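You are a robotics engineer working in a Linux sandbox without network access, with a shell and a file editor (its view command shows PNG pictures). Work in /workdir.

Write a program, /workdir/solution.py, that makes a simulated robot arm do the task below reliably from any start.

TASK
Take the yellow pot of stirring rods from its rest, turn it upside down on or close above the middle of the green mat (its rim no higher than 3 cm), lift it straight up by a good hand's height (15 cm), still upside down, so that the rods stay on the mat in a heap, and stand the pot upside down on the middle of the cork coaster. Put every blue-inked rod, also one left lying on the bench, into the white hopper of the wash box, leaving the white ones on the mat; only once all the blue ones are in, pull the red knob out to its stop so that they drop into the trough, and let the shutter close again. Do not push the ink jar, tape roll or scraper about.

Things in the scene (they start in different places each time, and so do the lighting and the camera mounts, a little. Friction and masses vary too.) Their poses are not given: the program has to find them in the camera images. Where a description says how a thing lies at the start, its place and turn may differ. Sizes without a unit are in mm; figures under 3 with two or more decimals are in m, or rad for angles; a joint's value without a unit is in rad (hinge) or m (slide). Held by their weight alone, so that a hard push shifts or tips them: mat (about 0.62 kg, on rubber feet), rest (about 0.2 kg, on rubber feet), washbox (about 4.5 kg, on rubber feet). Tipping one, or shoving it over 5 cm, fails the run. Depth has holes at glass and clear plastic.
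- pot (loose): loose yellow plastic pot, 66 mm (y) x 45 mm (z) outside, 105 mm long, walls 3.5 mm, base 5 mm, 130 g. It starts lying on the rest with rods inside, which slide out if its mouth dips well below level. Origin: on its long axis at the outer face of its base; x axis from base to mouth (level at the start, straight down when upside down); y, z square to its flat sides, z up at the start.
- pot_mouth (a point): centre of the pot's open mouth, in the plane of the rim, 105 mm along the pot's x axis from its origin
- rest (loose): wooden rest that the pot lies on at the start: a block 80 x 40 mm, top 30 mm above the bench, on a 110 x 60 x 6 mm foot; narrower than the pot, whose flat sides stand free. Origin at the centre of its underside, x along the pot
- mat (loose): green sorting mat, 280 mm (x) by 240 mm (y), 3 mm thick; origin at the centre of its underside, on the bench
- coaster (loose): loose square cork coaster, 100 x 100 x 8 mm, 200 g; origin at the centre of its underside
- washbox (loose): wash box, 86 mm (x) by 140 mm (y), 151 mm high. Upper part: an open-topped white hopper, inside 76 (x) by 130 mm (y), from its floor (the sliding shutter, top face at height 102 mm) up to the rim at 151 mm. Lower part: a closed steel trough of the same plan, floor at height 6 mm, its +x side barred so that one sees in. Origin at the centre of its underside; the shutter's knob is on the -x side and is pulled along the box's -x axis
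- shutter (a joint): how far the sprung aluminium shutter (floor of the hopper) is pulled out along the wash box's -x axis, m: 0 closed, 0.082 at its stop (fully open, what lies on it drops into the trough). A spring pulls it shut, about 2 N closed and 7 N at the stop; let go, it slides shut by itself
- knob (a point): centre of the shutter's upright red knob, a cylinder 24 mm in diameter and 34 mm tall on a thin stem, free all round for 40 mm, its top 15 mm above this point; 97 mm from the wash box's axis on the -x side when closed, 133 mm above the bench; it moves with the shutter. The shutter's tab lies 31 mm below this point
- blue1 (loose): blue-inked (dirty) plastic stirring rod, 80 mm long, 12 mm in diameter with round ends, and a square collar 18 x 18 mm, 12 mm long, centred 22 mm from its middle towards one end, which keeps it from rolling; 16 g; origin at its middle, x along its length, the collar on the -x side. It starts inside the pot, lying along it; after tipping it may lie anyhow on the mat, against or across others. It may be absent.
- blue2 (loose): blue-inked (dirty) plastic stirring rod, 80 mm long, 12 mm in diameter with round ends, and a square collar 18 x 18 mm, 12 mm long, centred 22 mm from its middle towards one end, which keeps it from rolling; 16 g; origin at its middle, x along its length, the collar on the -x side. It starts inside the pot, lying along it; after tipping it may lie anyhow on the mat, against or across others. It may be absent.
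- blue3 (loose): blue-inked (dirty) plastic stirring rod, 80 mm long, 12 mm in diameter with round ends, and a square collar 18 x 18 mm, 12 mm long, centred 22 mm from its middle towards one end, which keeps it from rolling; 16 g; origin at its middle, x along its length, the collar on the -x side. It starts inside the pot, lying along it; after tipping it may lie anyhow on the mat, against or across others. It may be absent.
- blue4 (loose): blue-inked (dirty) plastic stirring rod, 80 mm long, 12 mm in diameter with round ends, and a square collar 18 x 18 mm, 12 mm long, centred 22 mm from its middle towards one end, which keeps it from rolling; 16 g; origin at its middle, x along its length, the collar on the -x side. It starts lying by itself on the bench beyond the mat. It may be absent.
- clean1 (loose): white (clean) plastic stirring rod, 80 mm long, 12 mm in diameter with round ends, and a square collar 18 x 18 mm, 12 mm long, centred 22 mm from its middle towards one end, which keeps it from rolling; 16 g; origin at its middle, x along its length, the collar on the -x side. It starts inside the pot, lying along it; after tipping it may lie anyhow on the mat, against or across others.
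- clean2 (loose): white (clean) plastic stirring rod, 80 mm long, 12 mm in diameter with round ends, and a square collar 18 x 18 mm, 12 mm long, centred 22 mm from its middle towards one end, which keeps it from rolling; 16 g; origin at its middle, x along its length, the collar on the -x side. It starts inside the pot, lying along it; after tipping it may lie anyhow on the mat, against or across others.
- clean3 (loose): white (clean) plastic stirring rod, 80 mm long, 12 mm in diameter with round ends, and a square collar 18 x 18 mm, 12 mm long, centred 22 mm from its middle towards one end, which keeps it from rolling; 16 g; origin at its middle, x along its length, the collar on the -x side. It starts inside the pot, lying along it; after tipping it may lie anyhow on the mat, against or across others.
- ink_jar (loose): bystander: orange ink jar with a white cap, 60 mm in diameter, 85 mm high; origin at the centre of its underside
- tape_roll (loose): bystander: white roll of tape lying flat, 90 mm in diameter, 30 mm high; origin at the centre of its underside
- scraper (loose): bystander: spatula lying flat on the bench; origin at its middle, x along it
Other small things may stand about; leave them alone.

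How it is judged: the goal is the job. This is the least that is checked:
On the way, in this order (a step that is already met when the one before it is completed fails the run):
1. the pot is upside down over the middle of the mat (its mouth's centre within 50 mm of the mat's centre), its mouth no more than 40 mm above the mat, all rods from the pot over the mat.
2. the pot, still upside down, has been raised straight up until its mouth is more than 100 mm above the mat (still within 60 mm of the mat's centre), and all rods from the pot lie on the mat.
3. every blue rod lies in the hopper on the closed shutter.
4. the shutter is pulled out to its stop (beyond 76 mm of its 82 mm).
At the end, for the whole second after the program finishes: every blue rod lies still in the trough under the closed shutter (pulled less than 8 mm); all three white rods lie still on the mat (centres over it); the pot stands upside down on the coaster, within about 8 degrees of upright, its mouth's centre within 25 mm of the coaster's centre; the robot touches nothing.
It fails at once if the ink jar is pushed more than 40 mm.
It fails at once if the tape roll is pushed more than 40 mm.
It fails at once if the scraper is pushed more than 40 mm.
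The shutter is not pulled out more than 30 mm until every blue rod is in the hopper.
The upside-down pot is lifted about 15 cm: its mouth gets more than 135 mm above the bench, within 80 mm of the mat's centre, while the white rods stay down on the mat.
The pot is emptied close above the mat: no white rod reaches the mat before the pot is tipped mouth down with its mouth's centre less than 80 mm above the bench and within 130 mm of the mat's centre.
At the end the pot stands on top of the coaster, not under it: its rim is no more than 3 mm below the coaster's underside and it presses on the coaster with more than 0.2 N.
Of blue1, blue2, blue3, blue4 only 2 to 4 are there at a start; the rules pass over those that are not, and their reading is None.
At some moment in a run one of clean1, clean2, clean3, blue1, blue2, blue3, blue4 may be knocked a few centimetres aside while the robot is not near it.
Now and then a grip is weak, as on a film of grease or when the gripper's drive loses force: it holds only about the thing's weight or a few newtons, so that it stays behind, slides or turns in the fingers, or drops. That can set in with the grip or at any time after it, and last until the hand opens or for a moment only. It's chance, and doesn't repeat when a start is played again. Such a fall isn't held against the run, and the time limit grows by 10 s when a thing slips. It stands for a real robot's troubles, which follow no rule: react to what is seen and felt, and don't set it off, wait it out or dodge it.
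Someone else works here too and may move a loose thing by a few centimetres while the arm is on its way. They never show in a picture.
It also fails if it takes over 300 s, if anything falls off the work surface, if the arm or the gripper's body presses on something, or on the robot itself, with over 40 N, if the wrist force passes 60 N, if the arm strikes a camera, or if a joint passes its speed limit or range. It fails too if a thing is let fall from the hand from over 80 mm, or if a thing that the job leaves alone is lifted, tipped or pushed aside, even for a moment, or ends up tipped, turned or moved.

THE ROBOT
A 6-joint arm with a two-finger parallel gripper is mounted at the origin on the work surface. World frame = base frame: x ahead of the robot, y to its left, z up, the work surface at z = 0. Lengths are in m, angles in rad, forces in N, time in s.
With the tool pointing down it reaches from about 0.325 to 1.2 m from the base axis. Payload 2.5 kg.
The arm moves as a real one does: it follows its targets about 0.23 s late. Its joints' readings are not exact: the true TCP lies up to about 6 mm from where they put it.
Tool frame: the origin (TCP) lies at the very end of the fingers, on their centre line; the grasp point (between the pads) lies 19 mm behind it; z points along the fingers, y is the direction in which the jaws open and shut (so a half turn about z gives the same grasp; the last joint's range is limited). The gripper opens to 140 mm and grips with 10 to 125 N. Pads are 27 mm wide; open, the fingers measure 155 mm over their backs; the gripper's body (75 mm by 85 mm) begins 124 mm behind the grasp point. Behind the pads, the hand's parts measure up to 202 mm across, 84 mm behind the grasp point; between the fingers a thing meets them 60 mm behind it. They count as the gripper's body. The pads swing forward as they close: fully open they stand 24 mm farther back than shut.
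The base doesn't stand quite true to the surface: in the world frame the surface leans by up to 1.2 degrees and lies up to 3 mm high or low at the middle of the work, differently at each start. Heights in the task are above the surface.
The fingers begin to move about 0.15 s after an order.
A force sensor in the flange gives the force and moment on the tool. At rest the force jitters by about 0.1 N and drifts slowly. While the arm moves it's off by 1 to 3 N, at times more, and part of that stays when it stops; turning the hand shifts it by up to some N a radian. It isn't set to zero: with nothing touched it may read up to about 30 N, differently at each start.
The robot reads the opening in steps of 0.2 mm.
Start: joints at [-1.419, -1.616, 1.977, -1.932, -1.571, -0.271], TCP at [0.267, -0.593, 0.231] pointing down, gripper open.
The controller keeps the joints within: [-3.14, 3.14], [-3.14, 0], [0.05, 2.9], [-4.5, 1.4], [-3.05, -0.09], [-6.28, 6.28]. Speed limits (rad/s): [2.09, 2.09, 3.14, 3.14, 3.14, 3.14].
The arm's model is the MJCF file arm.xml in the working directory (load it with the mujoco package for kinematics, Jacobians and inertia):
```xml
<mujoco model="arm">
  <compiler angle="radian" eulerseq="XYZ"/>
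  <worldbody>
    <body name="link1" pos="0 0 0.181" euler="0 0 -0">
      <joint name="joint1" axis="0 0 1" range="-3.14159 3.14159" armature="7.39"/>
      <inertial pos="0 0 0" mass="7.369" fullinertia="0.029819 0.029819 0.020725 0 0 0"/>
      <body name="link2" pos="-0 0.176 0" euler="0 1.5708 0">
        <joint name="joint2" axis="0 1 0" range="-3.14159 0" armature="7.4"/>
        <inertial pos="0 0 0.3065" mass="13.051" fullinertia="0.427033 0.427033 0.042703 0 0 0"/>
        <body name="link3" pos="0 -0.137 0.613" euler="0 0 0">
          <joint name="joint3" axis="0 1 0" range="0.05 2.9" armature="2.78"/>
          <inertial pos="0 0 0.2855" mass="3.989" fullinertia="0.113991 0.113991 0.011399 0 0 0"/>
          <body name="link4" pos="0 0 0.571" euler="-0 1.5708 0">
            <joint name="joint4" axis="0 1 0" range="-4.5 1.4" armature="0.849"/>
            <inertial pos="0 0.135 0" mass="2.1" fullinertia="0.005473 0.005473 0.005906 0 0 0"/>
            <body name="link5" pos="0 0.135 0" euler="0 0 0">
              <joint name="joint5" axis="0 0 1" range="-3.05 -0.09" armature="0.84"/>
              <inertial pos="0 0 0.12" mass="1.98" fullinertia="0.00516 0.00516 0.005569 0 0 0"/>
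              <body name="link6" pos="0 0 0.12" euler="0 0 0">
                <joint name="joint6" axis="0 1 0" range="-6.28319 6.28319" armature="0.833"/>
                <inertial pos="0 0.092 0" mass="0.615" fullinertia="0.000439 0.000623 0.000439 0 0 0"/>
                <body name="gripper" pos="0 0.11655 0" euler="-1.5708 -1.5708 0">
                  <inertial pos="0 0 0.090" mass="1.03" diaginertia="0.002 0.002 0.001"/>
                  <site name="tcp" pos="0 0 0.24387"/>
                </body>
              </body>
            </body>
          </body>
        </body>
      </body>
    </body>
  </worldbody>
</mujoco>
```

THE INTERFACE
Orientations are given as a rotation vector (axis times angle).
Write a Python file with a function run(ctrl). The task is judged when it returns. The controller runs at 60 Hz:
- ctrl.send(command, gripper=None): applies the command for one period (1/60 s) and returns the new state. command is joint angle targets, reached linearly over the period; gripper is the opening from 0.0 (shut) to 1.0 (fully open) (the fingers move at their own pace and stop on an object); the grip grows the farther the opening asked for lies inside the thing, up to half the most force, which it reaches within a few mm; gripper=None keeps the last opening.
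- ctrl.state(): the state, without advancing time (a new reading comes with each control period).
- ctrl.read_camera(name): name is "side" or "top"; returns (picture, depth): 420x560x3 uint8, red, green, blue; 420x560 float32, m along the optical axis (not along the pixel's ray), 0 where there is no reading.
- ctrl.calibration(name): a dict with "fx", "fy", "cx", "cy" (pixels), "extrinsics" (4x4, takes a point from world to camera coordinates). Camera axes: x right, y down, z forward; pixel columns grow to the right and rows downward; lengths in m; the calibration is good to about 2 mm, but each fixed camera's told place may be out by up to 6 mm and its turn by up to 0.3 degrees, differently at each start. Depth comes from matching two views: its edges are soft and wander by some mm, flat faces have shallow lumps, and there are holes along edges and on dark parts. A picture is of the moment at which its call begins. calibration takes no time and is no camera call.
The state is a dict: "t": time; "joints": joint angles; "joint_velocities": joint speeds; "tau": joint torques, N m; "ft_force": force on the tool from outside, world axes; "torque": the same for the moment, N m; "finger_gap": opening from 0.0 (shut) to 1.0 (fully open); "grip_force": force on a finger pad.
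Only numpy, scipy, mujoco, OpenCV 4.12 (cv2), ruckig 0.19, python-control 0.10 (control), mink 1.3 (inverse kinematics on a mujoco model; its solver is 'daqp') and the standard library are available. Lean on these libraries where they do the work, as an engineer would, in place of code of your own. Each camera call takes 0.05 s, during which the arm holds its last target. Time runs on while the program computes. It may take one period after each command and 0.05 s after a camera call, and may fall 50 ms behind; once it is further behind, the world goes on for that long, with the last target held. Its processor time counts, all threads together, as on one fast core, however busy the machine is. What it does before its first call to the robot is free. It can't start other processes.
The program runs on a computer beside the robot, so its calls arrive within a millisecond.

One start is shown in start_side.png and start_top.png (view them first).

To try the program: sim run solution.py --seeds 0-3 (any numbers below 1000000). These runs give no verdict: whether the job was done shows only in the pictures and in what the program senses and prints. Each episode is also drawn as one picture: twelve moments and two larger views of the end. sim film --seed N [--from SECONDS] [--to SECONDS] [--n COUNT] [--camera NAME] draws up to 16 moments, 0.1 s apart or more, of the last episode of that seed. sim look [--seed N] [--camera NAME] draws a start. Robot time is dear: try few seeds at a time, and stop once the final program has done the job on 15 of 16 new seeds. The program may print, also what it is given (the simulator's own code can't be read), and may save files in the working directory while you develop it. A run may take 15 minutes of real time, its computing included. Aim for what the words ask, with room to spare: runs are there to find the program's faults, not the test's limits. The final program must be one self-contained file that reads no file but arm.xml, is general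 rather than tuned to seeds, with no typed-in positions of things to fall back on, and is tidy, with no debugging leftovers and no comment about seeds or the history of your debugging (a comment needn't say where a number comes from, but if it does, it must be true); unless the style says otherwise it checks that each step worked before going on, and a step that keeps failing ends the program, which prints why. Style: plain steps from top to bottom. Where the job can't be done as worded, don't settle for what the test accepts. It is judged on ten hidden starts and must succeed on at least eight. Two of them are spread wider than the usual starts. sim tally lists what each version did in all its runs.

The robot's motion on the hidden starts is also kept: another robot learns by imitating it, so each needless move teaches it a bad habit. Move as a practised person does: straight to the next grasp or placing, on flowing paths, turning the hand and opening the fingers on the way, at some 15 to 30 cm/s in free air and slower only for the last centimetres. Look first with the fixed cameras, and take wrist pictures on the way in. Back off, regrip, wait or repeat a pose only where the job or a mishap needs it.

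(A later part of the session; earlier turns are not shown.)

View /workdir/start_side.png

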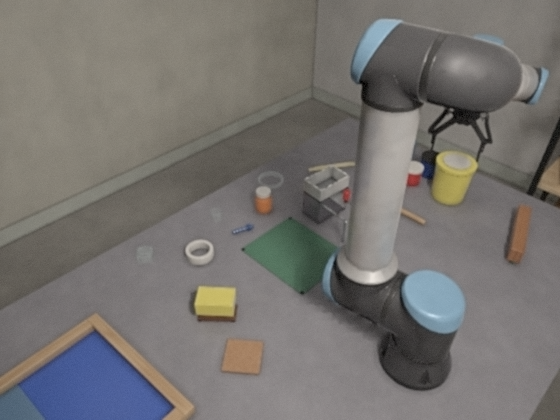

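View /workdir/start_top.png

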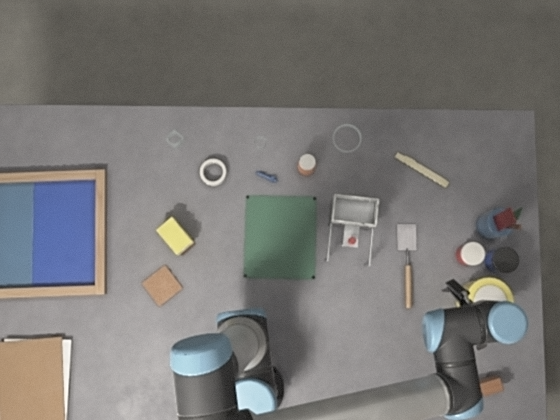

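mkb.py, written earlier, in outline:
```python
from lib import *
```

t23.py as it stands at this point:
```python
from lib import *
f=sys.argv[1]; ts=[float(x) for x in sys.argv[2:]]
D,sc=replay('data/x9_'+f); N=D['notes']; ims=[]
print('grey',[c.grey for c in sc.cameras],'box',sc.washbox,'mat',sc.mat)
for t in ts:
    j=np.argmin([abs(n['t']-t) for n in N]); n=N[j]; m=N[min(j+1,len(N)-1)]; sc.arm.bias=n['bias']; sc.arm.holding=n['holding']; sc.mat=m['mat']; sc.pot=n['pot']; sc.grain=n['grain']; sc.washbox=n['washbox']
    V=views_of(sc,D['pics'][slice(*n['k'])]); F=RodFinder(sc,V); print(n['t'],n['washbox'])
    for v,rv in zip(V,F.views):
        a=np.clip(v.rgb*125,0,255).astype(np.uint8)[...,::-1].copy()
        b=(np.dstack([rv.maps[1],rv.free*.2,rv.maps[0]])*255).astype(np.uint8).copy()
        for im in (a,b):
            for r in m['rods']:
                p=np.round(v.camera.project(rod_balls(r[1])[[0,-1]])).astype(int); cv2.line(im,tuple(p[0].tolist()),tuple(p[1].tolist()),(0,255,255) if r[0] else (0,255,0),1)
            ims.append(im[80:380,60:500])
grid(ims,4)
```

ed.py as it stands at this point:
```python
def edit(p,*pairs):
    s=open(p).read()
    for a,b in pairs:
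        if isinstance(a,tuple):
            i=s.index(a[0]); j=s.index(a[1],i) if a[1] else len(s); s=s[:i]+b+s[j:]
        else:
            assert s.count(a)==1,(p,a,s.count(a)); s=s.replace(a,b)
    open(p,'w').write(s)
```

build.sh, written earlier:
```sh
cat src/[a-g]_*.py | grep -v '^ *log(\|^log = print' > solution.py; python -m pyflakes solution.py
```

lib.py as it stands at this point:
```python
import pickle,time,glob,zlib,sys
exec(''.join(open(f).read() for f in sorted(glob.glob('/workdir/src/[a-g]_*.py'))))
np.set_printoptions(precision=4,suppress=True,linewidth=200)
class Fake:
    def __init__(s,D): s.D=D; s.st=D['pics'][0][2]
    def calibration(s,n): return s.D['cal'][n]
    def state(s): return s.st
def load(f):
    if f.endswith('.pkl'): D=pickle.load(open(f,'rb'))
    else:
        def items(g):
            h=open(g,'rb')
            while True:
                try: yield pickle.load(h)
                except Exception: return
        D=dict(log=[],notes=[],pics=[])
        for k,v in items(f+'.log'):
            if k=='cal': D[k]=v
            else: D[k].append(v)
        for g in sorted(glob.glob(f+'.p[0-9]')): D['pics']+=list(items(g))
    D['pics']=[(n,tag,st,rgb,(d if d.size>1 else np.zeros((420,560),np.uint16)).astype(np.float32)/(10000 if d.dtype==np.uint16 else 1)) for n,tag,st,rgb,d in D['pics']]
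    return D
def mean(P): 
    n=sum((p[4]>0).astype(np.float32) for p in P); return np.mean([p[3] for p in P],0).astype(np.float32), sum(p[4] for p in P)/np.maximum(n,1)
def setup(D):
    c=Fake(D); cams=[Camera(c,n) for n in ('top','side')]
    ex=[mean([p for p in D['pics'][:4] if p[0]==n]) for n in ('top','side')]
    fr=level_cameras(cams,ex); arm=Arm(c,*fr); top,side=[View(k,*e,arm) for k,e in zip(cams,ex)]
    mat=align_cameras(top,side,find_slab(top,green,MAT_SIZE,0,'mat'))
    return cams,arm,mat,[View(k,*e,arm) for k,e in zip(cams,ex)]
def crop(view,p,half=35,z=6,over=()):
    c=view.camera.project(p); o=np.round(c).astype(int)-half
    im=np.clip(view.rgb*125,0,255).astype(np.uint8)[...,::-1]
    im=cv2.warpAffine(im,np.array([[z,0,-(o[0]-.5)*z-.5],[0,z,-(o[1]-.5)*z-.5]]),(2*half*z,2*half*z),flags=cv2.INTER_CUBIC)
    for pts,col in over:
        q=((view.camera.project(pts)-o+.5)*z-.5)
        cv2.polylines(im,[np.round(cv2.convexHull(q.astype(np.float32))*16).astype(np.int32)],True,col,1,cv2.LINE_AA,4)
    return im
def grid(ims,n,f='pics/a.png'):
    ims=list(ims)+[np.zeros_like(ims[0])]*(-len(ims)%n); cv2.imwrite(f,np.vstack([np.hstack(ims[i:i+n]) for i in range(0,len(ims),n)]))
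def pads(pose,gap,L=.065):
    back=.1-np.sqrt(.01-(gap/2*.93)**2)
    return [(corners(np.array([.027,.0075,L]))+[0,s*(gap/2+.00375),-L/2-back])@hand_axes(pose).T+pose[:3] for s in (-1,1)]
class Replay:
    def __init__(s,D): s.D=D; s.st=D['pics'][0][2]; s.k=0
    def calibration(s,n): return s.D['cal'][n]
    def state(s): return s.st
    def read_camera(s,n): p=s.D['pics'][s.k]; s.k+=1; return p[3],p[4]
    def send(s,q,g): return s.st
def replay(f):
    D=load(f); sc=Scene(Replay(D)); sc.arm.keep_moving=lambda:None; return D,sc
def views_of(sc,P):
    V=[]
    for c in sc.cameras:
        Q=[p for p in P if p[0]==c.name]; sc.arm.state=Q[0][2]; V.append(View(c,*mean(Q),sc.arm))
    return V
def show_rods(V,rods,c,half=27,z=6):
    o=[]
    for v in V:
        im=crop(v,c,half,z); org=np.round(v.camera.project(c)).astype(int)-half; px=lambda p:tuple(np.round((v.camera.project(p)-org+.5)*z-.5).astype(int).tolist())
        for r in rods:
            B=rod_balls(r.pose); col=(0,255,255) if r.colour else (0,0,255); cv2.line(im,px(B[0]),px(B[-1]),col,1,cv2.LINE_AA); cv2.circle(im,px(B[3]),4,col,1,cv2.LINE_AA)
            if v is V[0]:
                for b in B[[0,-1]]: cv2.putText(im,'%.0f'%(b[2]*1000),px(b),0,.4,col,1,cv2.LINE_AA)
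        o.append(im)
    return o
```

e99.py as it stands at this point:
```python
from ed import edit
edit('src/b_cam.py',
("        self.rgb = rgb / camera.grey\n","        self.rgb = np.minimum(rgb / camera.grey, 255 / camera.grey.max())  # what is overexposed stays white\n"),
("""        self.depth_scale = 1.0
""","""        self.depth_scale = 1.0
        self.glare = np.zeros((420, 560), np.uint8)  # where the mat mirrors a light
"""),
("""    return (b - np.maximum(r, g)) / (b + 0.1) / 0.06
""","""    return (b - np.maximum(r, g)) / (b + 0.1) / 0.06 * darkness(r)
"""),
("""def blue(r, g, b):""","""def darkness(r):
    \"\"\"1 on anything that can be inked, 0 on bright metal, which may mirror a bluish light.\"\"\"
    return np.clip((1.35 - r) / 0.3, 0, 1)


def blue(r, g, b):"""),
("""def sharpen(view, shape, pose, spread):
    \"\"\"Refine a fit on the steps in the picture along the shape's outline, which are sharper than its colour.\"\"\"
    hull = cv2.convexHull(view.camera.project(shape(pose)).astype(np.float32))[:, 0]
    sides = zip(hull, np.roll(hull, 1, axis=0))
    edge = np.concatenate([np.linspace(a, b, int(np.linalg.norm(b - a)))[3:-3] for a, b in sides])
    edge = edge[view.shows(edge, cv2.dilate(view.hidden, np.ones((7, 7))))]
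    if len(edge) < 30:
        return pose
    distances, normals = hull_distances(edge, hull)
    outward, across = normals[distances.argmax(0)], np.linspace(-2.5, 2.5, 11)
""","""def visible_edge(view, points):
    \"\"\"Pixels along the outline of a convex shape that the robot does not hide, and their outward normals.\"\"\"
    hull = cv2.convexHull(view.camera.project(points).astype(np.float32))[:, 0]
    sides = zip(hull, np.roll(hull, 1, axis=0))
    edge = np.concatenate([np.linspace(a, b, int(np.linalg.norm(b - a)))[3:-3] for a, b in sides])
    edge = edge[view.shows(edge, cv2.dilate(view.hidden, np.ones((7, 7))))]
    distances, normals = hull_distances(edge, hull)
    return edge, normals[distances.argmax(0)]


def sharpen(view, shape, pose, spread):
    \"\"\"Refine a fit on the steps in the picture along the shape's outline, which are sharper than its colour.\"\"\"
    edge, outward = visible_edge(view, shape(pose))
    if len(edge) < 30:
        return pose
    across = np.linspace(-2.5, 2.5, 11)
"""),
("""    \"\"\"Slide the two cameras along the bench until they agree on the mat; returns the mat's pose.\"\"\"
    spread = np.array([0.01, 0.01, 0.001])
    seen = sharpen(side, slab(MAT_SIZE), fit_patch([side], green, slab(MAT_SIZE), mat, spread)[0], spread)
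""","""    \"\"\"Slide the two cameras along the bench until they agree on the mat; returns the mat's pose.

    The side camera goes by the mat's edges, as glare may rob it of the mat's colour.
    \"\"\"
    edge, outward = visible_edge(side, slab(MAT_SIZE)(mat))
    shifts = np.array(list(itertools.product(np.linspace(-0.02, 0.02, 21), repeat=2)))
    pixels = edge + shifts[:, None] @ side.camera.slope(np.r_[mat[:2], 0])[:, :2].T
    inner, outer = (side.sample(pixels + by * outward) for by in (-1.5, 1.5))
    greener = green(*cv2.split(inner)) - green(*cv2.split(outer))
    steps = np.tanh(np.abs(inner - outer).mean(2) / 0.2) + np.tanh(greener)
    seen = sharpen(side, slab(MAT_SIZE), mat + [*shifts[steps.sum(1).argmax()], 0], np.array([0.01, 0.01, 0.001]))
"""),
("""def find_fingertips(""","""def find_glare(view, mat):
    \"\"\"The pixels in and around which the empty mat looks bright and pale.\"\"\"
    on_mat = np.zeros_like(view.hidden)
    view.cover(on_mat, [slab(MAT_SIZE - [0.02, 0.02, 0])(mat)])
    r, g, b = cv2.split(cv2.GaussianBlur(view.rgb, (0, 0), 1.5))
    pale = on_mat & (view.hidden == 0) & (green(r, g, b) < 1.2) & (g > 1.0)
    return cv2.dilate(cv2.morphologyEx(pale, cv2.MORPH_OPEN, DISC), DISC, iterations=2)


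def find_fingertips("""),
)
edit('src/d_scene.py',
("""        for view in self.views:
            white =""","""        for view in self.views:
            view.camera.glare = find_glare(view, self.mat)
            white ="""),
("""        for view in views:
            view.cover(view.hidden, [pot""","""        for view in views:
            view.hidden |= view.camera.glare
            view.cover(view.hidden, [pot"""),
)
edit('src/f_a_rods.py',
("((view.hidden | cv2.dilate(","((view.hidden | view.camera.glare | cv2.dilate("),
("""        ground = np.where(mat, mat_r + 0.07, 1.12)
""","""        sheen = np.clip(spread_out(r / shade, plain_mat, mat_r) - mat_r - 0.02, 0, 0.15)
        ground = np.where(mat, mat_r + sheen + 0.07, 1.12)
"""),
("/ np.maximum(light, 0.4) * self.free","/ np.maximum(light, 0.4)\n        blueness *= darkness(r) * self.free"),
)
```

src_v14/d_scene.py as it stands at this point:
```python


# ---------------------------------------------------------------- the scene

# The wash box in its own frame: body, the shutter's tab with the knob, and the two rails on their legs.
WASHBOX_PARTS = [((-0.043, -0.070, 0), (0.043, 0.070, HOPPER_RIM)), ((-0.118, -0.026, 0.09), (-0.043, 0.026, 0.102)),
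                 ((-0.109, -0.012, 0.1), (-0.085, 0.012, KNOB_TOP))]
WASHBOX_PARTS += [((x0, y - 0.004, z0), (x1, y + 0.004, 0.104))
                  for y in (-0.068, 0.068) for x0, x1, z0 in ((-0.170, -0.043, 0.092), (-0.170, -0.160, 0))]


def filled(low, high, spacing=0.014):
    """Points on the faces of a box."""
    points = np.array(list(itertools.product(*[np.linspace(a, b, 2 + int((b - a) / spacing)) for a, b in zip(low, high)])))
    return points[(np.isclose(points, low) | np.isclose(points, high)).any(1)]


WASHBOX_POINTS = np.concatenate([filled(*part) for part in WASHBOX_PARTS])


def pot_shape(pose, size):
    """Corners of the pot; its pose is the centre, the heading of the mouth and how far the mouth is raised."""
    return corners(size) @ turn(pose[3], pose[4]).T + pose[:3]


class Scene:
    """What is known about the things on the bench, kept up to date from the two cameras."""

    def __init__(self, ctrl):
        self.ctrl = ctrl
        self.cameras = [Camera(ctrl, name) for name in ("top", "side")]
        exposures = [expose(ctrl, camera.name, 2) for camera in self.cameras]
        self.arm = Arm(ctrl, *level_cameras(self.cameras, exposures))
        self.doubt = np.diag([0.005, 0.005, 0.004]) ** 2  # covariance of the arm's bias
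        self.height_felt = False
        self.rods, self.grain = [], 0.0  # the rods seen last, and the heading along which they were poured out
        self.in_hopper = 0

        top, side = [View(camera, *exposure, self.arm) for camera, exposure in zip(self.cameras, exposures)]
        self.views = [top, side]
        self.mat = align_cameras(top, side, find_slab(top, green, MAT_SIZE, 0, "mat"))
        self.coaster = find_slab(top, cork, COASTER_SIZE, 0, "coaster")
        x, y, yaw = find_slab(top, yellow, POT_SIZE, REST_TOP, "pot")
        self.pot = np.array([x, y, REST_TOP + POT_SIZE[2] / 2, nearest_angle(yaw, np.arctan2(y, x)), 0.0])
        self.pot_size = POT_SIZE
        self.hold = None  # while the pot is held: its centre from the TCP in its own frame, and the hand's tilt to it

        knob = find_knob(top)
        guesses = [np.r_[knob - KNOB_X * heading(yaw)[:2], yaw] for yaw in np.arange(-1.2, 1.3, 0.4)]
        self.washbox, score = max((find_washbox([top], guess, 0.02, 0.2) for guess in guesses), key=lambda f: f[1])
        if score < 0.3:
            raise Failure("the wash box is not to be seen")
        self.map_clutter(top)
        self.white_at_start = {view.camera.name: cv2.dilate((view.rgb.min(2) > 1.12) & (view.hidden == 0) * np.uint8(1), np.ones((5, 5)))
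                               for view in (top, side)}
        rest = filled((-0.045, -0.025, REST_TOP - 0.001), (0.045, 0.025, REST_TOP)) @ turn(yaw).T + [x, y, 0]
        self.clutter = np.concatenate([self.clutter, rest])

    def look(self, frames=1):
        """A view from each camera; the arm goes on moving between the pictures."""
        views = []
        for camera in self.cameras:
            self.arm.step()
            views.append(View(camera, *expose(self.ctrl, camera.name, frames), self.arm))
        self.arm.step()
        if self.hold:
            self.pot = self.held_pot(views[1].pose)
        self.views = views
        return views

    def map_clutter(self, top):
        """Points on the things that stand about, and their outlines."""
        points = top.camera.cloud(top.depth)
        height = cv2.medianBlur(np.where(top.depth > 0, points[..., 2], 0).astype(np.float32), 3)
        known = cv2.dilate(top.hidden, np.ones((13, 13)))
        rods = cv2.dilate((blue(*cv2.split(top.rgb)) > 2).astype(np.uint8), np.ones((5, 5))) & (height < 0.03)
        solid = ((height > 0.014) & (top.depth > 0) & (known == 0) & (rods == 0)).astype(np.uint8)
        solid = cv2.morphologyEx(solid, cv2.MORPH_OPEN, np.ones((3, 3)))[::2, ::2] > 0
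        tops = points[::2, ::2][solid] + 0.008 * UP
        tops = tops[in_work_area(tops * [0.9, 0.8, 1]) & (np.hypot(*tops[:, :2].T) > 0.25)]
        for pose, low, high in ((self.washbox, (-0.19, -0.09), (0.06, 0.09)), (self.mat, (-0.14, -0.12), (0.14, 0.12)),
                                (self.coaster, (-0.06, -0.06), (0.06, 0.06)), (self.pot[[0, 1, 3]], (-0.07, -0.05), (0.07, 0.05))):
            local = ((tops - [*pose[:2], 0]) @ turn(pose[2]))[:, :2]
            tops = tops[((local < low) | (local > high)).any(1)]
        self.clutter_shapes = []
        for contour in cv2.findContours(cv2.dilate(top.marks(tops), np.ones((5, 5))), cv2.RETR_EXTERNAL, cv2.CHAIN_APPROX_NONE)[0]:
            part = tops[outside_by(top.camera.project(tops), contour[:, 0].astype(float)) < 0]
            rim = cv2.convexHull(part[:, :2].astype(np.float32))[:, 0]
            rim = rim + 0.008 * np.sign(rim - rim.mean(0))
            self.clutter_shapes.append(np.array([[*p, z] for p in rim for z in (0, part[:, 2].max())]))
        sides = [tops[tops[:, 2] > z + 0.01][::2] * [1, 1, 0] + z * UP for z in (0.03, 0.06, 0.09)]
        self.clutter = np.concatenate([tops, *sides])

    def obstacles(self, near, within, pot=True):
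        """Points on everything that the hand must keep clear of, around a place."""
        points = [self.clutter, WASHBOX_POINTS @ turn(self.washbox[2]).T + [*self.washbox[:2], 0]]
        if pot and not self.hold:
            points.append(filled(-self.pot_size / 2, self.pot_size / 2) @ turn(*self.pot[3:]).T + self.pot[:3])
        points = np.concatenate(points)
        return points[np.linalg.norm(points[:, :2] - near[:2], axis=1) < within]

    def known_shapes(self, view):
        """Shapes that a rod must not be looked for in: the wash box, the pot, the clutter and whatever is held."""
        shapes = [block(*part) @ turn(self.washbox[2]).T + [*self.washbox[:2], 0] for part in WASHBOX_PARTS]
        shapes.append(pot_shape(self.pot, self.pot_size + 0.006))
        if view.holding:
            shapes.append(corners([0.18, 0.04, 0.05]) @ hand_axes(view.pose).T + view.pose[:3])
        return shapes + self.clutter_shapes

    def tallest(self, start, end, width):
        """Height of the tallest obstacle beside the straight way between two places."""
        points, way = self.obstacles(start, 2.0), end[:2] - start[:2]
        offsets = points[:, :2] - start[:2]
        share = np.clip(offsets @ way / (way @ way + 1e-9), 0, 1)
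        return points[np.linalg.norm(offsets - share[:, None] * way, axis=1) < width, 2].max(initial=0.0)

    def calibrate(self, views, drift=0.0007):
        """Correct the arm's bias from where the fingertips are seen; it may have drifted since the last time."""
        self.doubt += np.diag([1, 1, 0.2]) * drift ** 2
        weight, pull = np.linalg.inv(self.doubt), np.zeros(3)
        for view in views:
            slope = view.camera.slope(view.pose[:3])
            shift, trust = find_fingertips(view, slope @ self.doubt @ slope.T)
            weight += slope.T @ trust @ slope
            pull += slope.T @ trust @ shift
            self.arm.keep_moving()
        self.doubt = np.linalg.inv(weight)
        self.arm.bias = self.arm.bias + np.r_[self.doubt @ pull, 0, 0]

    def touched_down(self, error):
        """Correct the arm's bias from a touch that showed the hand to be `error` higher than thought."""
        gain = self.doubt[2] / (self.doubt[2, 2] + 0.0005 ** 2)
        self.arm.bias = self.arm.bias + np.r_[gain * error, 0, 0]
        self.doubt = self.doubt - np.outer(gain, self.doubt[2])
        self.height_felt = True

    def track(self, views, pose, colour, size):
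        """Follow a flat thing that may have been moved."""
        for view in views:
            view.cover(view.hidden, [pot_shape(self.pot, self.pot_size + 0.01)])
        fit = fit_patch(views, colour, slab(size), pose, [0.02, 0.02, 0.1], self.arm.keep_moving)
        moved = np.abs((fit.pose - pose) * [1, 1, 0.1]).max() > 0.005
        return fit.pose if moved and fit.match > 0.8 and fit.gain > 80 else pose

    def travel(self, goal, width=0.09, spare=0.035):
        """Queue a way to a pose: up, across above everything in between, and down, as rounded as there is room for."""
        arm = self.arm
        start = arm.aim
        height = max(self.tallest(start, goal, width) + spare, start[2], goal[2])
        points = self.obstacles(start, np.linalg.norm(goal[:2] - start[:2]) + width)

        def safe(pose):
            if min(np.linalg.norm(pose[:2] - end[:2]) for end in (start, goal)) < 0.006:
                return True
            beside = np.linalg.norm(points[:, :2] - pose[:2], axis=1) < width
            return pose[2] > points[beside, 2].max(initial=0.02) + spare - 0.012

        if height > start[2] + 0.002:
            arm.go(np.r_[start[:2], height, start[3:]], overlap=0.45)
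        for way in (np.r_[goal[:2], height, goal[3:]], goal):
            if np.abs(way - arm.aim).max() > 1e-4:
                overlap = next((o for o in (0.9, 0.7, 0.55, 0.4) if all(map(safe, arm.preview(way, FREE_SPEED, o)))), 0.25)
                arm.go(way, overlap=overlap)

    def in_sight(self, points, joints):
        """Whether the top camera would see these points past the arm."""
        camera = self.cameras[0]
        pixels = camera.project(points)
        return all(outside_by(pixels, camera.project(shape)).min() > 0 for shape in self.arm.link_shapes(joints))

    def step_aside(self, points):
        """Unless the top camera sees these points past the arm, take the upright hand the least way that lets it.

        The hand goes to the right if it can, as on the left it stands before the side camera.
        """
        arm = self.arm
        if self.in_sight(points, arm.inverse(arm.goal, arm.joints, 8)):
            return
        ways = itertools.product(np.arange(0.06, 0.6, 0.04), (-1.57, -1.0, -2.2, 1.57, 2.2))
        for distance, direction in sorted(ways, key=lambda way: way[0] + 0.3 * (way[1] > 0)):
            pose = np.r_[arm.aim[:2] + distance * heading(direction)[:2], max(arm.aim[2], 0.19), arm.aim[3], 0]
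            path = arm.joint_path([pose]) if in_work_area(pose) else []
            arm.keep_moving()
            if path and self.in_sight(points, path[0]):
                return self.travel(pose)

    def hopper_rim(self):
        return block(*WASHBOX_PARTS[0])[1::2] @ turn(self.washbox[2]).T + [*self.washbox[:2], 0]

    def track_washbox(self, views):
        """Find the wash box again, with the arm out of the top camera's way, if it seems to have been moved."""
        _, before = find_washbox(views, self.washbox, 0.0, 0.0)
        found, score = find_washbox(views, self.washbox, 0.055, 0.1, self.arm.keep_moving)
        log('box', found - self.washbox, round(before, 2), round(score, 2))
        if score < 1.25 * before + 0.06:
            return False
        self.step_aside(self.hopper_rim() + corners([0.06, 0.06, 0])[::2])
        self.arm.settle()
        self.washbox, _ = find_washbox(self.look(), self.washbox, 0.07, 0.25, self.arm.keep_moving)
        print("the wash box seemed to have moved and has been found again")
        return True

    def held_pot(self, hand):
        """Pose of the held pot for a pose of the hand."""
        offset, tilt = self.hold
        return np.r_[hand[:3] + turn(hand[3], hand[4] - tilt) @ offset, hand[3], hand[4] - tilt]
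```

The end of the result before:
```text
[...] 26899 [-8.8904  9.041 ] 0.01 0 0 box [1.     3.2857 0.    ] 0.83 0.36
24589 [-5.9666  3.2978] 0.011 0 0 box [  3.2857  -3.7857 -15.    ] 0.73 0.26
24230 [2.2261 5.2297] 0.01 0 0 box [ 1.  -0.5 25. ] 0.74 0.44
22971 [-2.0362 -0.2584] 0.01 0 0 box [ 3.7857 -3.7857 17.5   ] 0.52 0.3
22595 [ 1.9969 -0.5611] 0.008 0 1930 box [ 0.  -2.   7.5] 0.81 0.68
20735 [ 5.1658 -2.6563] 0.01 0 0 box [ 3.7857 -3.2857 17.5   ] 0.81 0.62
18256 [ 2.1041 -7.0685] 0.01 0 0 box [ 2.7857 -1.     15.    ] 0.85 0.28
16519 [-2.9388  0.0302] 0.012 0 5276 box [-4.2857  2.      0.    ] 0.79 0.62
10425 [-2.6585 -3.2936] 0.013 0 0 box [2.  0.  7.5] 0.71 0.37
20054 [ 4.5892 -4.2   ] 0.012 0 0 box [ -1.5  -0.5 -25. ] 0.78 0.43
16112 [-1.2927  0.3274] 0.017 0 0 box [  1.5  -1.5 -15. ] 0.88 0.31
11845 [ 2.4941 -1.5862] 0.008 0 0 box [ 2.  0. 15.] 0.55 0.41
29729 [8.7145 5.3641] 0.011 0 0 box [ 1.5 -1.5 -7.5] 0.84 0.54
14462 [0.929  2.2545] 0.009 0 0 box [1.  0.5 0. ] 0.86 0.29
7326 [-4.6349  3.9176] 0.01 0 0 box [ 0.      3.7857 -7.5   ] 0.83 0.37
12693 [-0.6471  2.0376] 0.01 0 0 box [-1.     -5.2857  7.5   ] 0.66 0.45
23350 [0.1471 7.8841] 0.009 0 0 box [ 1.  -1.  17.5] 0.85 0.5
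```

```bash
cd /workdir && cat > tb2.py <<'E'
import lib; from mkb import *
for name,sc,V in bench():
    F=RodFinder(sc,V); rods=F.find([]); print(name.replace(' ','@'),count(rods,BLUE),count(rods,WHITE),'%.0f'%F.misfit(rods))
E
mkdir -p old && sed 's#/workdir/src/#/workdir/src_v15/#' lib.py > old/lib.py && cp mkb.py tb2.py old/ && (python old/tb2.py > o1.txt & python tb2.py > o2.txt; wait); paste o1.txt o2.txt | awk '{print $1,$2,$3,$4,"|",$6,$7,$8, ($2!=$6||$3!=$7)?"<<":""}' | column -c 200; python t23.py 16519 22.3 33 86
```

View /workdir/pics/a.png

```text
grey [array([121. , 121. , 113.5], dtype=float32), array([136.5, 135.5, 128. ], dtype=float32)] box [ 0.6736 -0.1969 -0.0417] mat [ 0.4393 -0.0321  3.0058]
22.175 [ 0.6798 -0.1987 -0.0417]
32.0083 [ 0.6798 -0.1987 -0.0417]
86.025 [ 0.6798 -0.1977 -0.0417]
bash: column: command not found
```

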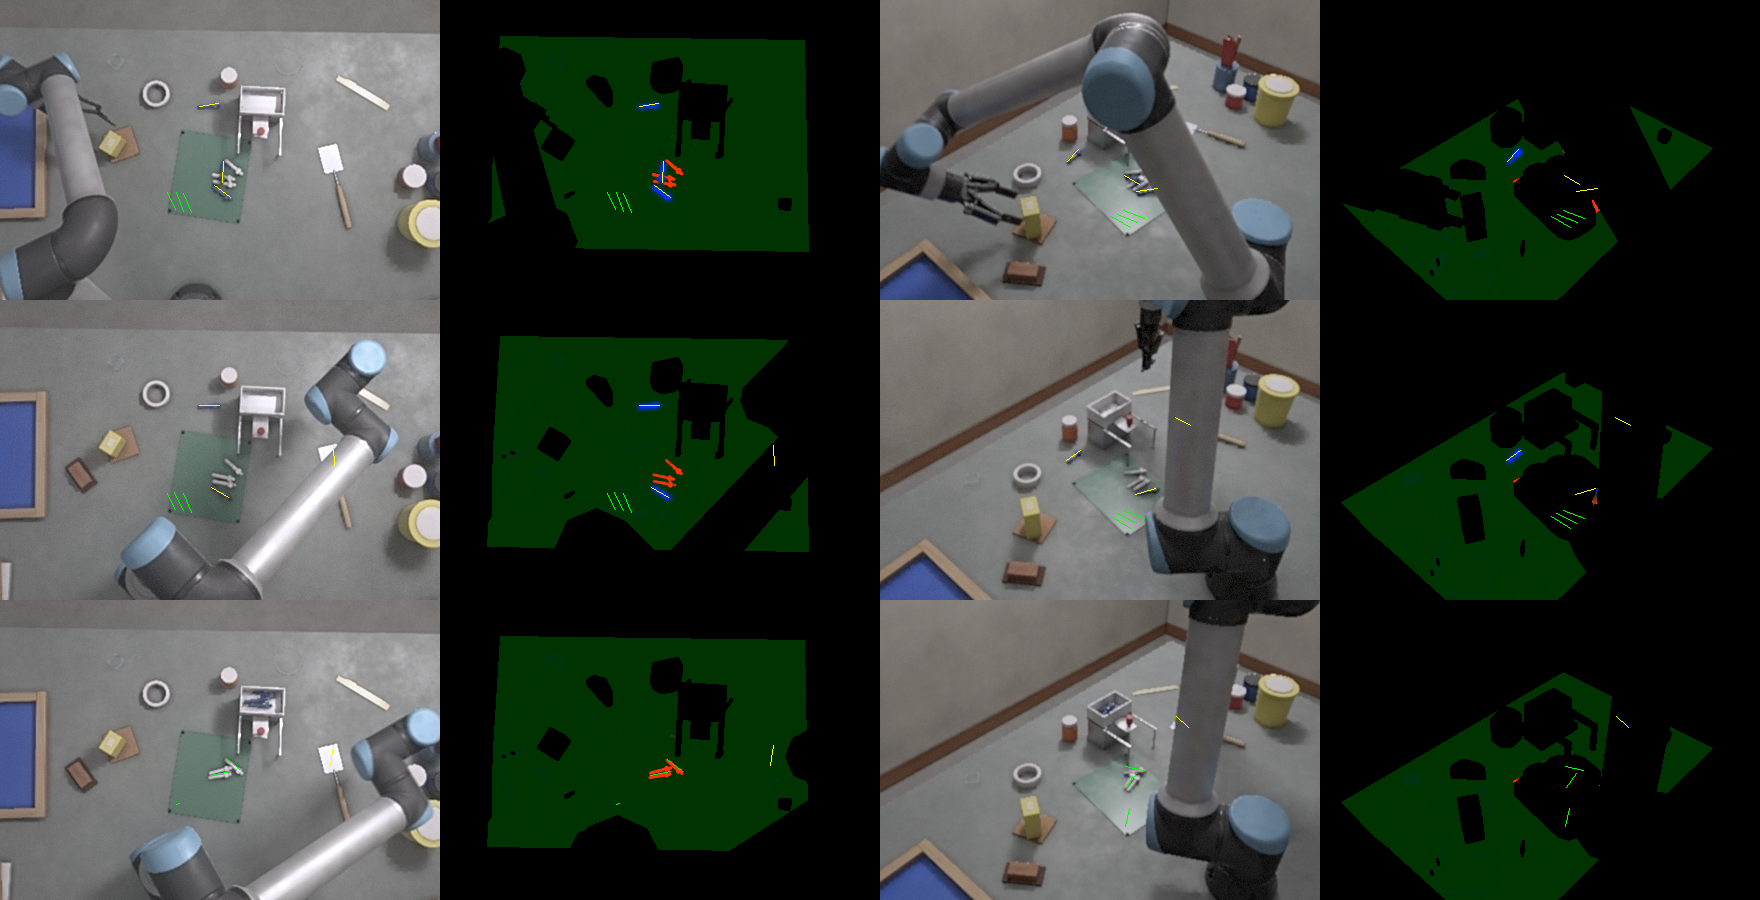

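```bash
cd /workdir && cat > e99.py <<'E'
from ed import edit
edit('src/b_cam.py',
("""    pale = on_mat & (view.hidden == 0) & (green(r, g, b) < 1.2) & (g > 1.0)
    return cv2.dilate(cv2.morphologyEx(pale, cv2.MORPH_OPEN, DISC), DISC, iterations=2)
""","""    pale = cv2.morphologyEx(on_mat & (view.hidden == 0) & (green(r, g, b) < 1.2) & (g > 1.0), cv2.MORPH_OPEN, DISC)
    if pale.any():  # it may go on behind the robot
        pale |= on_mat & view.hidden
    return cv2.dilate(pale, DISC, iterations=2)
"""))
edit('src/d_scene.py',("            view.camera.glare = find_glare(view, self.mat)\n",""),
("""        self.coaster = find_slab(""","""        side.camera.glare = find_glare(side, self.mat)
        self.coaster = find_slab("""))
E
python e99.py; sh build.sh; python tb2.py > o2.txt;  paste o1.txt o2.txt | awk '{printf "%s %s %s %s | %s %s %s %s%s", $1,$2,$3,$4,$6,$7,$8, ($2!=$6||$3!=$7)?"<<":"", NR%4?"\t":"\n"}'
```

```text
123    |    	x6_11845heap 3 2 147 |    <<	x6_11845away 3 2 150 |    <<	x6_12693heap 2 3 86 |    <<
x6_12693away 2 3 98 |    <<	x6_14462heap 4 2 112 |    <<	x6_14462away 4 3 104 |    <<	x6_16112heap 2 3 61 |    <<
x6_16112away 2 3 58 |    <<	x6_29729heap 3 3 85 |    <<	x6_29729away 3 3 89 |    <<	x6_7326heap 2 3 90 |    <<
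x6_7326away 2 3 89 |    <<	x4_14462heap 4 3 97 |    <<	x4_14462away 4 3 84 |    <<	x4_20054heap 4 3 167 |    <<
x4_20054away 4 3 173 |    <<	x4_23350heap 2 3 113 |    <<	x4_23350away 2 3 86 |    <<	x4_7326heap 2 3 92 |    <<
x4_7326away 2 3 105 |    <<	x7_11845@19 4 3 112 |    <<	x7_11845@26 3 3 115 |    <<	x7_11845@33 3 3 101 |    <<
x7_11845@39 3 3 101 |    <<	x7_11845@47 2 3 85 |    <<	x7_11845@54 2 3 79 |    <<	x7_11845@56 2 3 68 |    <<
x7_11845@62 1 3 61 |    <<	x7_14462@19 4 3 105 |    <<	x7_14462@27 3 3 119 |    <<	x7_14462@33 2 3 90 |    <<
x7_14462@40 1 3 70 |    <<	x7_14462@47 0 3 33 |    <<	x7_20054@19 4 3 116 |    <<	x7_20054@27 3 3 137 |    <<
x7_20054@34 3 3 113 |    <<	x7_20054@38 3 3 105 |    <<	x7_20054@39 3 3 104 |    <<	x7_20054@45 3 3 109 |    <<
x7_20054@49 3 3 104 |    <<	x7_20054@54 3 3 101 |    <<	x7_20054@54 3 3 100 |    <<	x7_20054@59 3 3 117 |    <<
x7_20054@64 2 3 85 |    <<	x7_20054@70 2 3 87 |    <<	x7_20054@76 2 3 95 |    <<	x7_20054@83 1 3 53 |    <<
x7_20054@88 1 3 43 |    <<	x7_20054@93 0 3 23 |    <<	x7_29729@18 3 3 139 |    <<	x7_29729@26 2 3 95 |    <<
x7_29729@33 3 2 131 |    <<	x7_29729@38 1 3 69 |    <<	x7_29729@40 1 3 81 |    <<	x7_29729@46 0 3 22 |    <<
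x8_11845@19 4 2 175 |    <<	x8_11845@26 3 2 162 |    <<	x8_11845@32 3 2 174 |    <<	x8_11845@38 3 2 167 |    <<
x8_11845@46 2 3 116 |    <<	x8_11845@53 1 3 92 |    <<	x8_11845@60 0 3 19 |    <<	x8_16112@18 2 3 56 |    <<
x8_16112@25 1 3 57 |    <<	x8_16112@34 0 3 15 |    <<	x8_20054@19 4 2 115 |    <<	x8_20054@27 3 2 102 |    <<
x8_20054@34 2 2 77 |    <<	x8_20054@42 1 3 60 |    <<	x8_20054@48 0 3 27 |    <<	x9_10425@18 4 3 159 |    <<
x9_10425@25 3 3 125 |    <<	x9_10425@31 2 3 89 |    <<	x9_10425@39 1 3 61 |    <<	x9_10425@46 0 3 38 |    <<
x9_16519@22 3 3 114 |    <<	x9_16519@30 2 3 56 |    <<	x9_16519@43 2 3 61 |    <<	x9_16519@51 1 3 41 |    <<
x9_16519@60 1 3 53 |    <<	x9_16519@69 1 3 62 |    <<	x9_16519@76 0 3 33 |    <<	x9_16519@86 0 3 35 |    <<
x9_16519@90 0 3 36 |    <<	x9_18256@19 2 3 51 |    <<	x9_18256@25 1 3 51 |    <<	x9_18256@33 0 3 21 |    <<
x9_20735@19 4 3 118 |    <<	x9_20735@26 3 3 118 |    <<	x9_20735@33 2 3 97 |    <<	x9_20735@40 1 3 65 |    <<
x9_20735@46 0 3 25 |    <<	x9_22595@18 2 2 49 |    <<	x9_22595@24 1 2 54 |    <<	x9_22595@31 0 3 27 |    <<
x9_22971@18 2 2 86 |    <<	x9_22971@23 1 3 59 |    <<	x9_22971@33 0 3 38 |    <<	x9_24230@18 3 3 129 |    <<
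x9_24230@25 2 3 89 |    <<	x9_24230@33 1 2 45 |    <<	x9_24230@40 2 3 81 |    <<	x9_24230@45 1 3 56 |    <<
x9_24230@53 0 3 20 |    <<	x9_24589@19 2 3 49 |    <<	x9_24589@27 1 3 50 |    <<	x9_24589@36 0 3 27 |    <<
x9_26899@10 1 0 5 |    <<	x9_26899@27 4 3 101 |    <<	x9_26899@35 3 3 109 |    <<	x9_26899@42 2 3 81 |    <<
x9_26899@48 1 3 56 |    <<	x9_26899@54 0 3 22 |    <<	x9_3799@19 4 1 125 |    <<	x9_3799@24 3 2 98 |    <<
x9_3799@33 2 2 75 |    <<	x9_3799@39 1 2 77 |    <<	x9_3799@46 0 3 48 |    <<	x9_5909@11 0 0 1 |    <<
x9_5909@26 3 3 126 |    <<	x9_5909@33 2 3 99 |    <<	x9_5909@40 1 3 52 |    <<	x9_5909@48 0 3 18 |    <<
```

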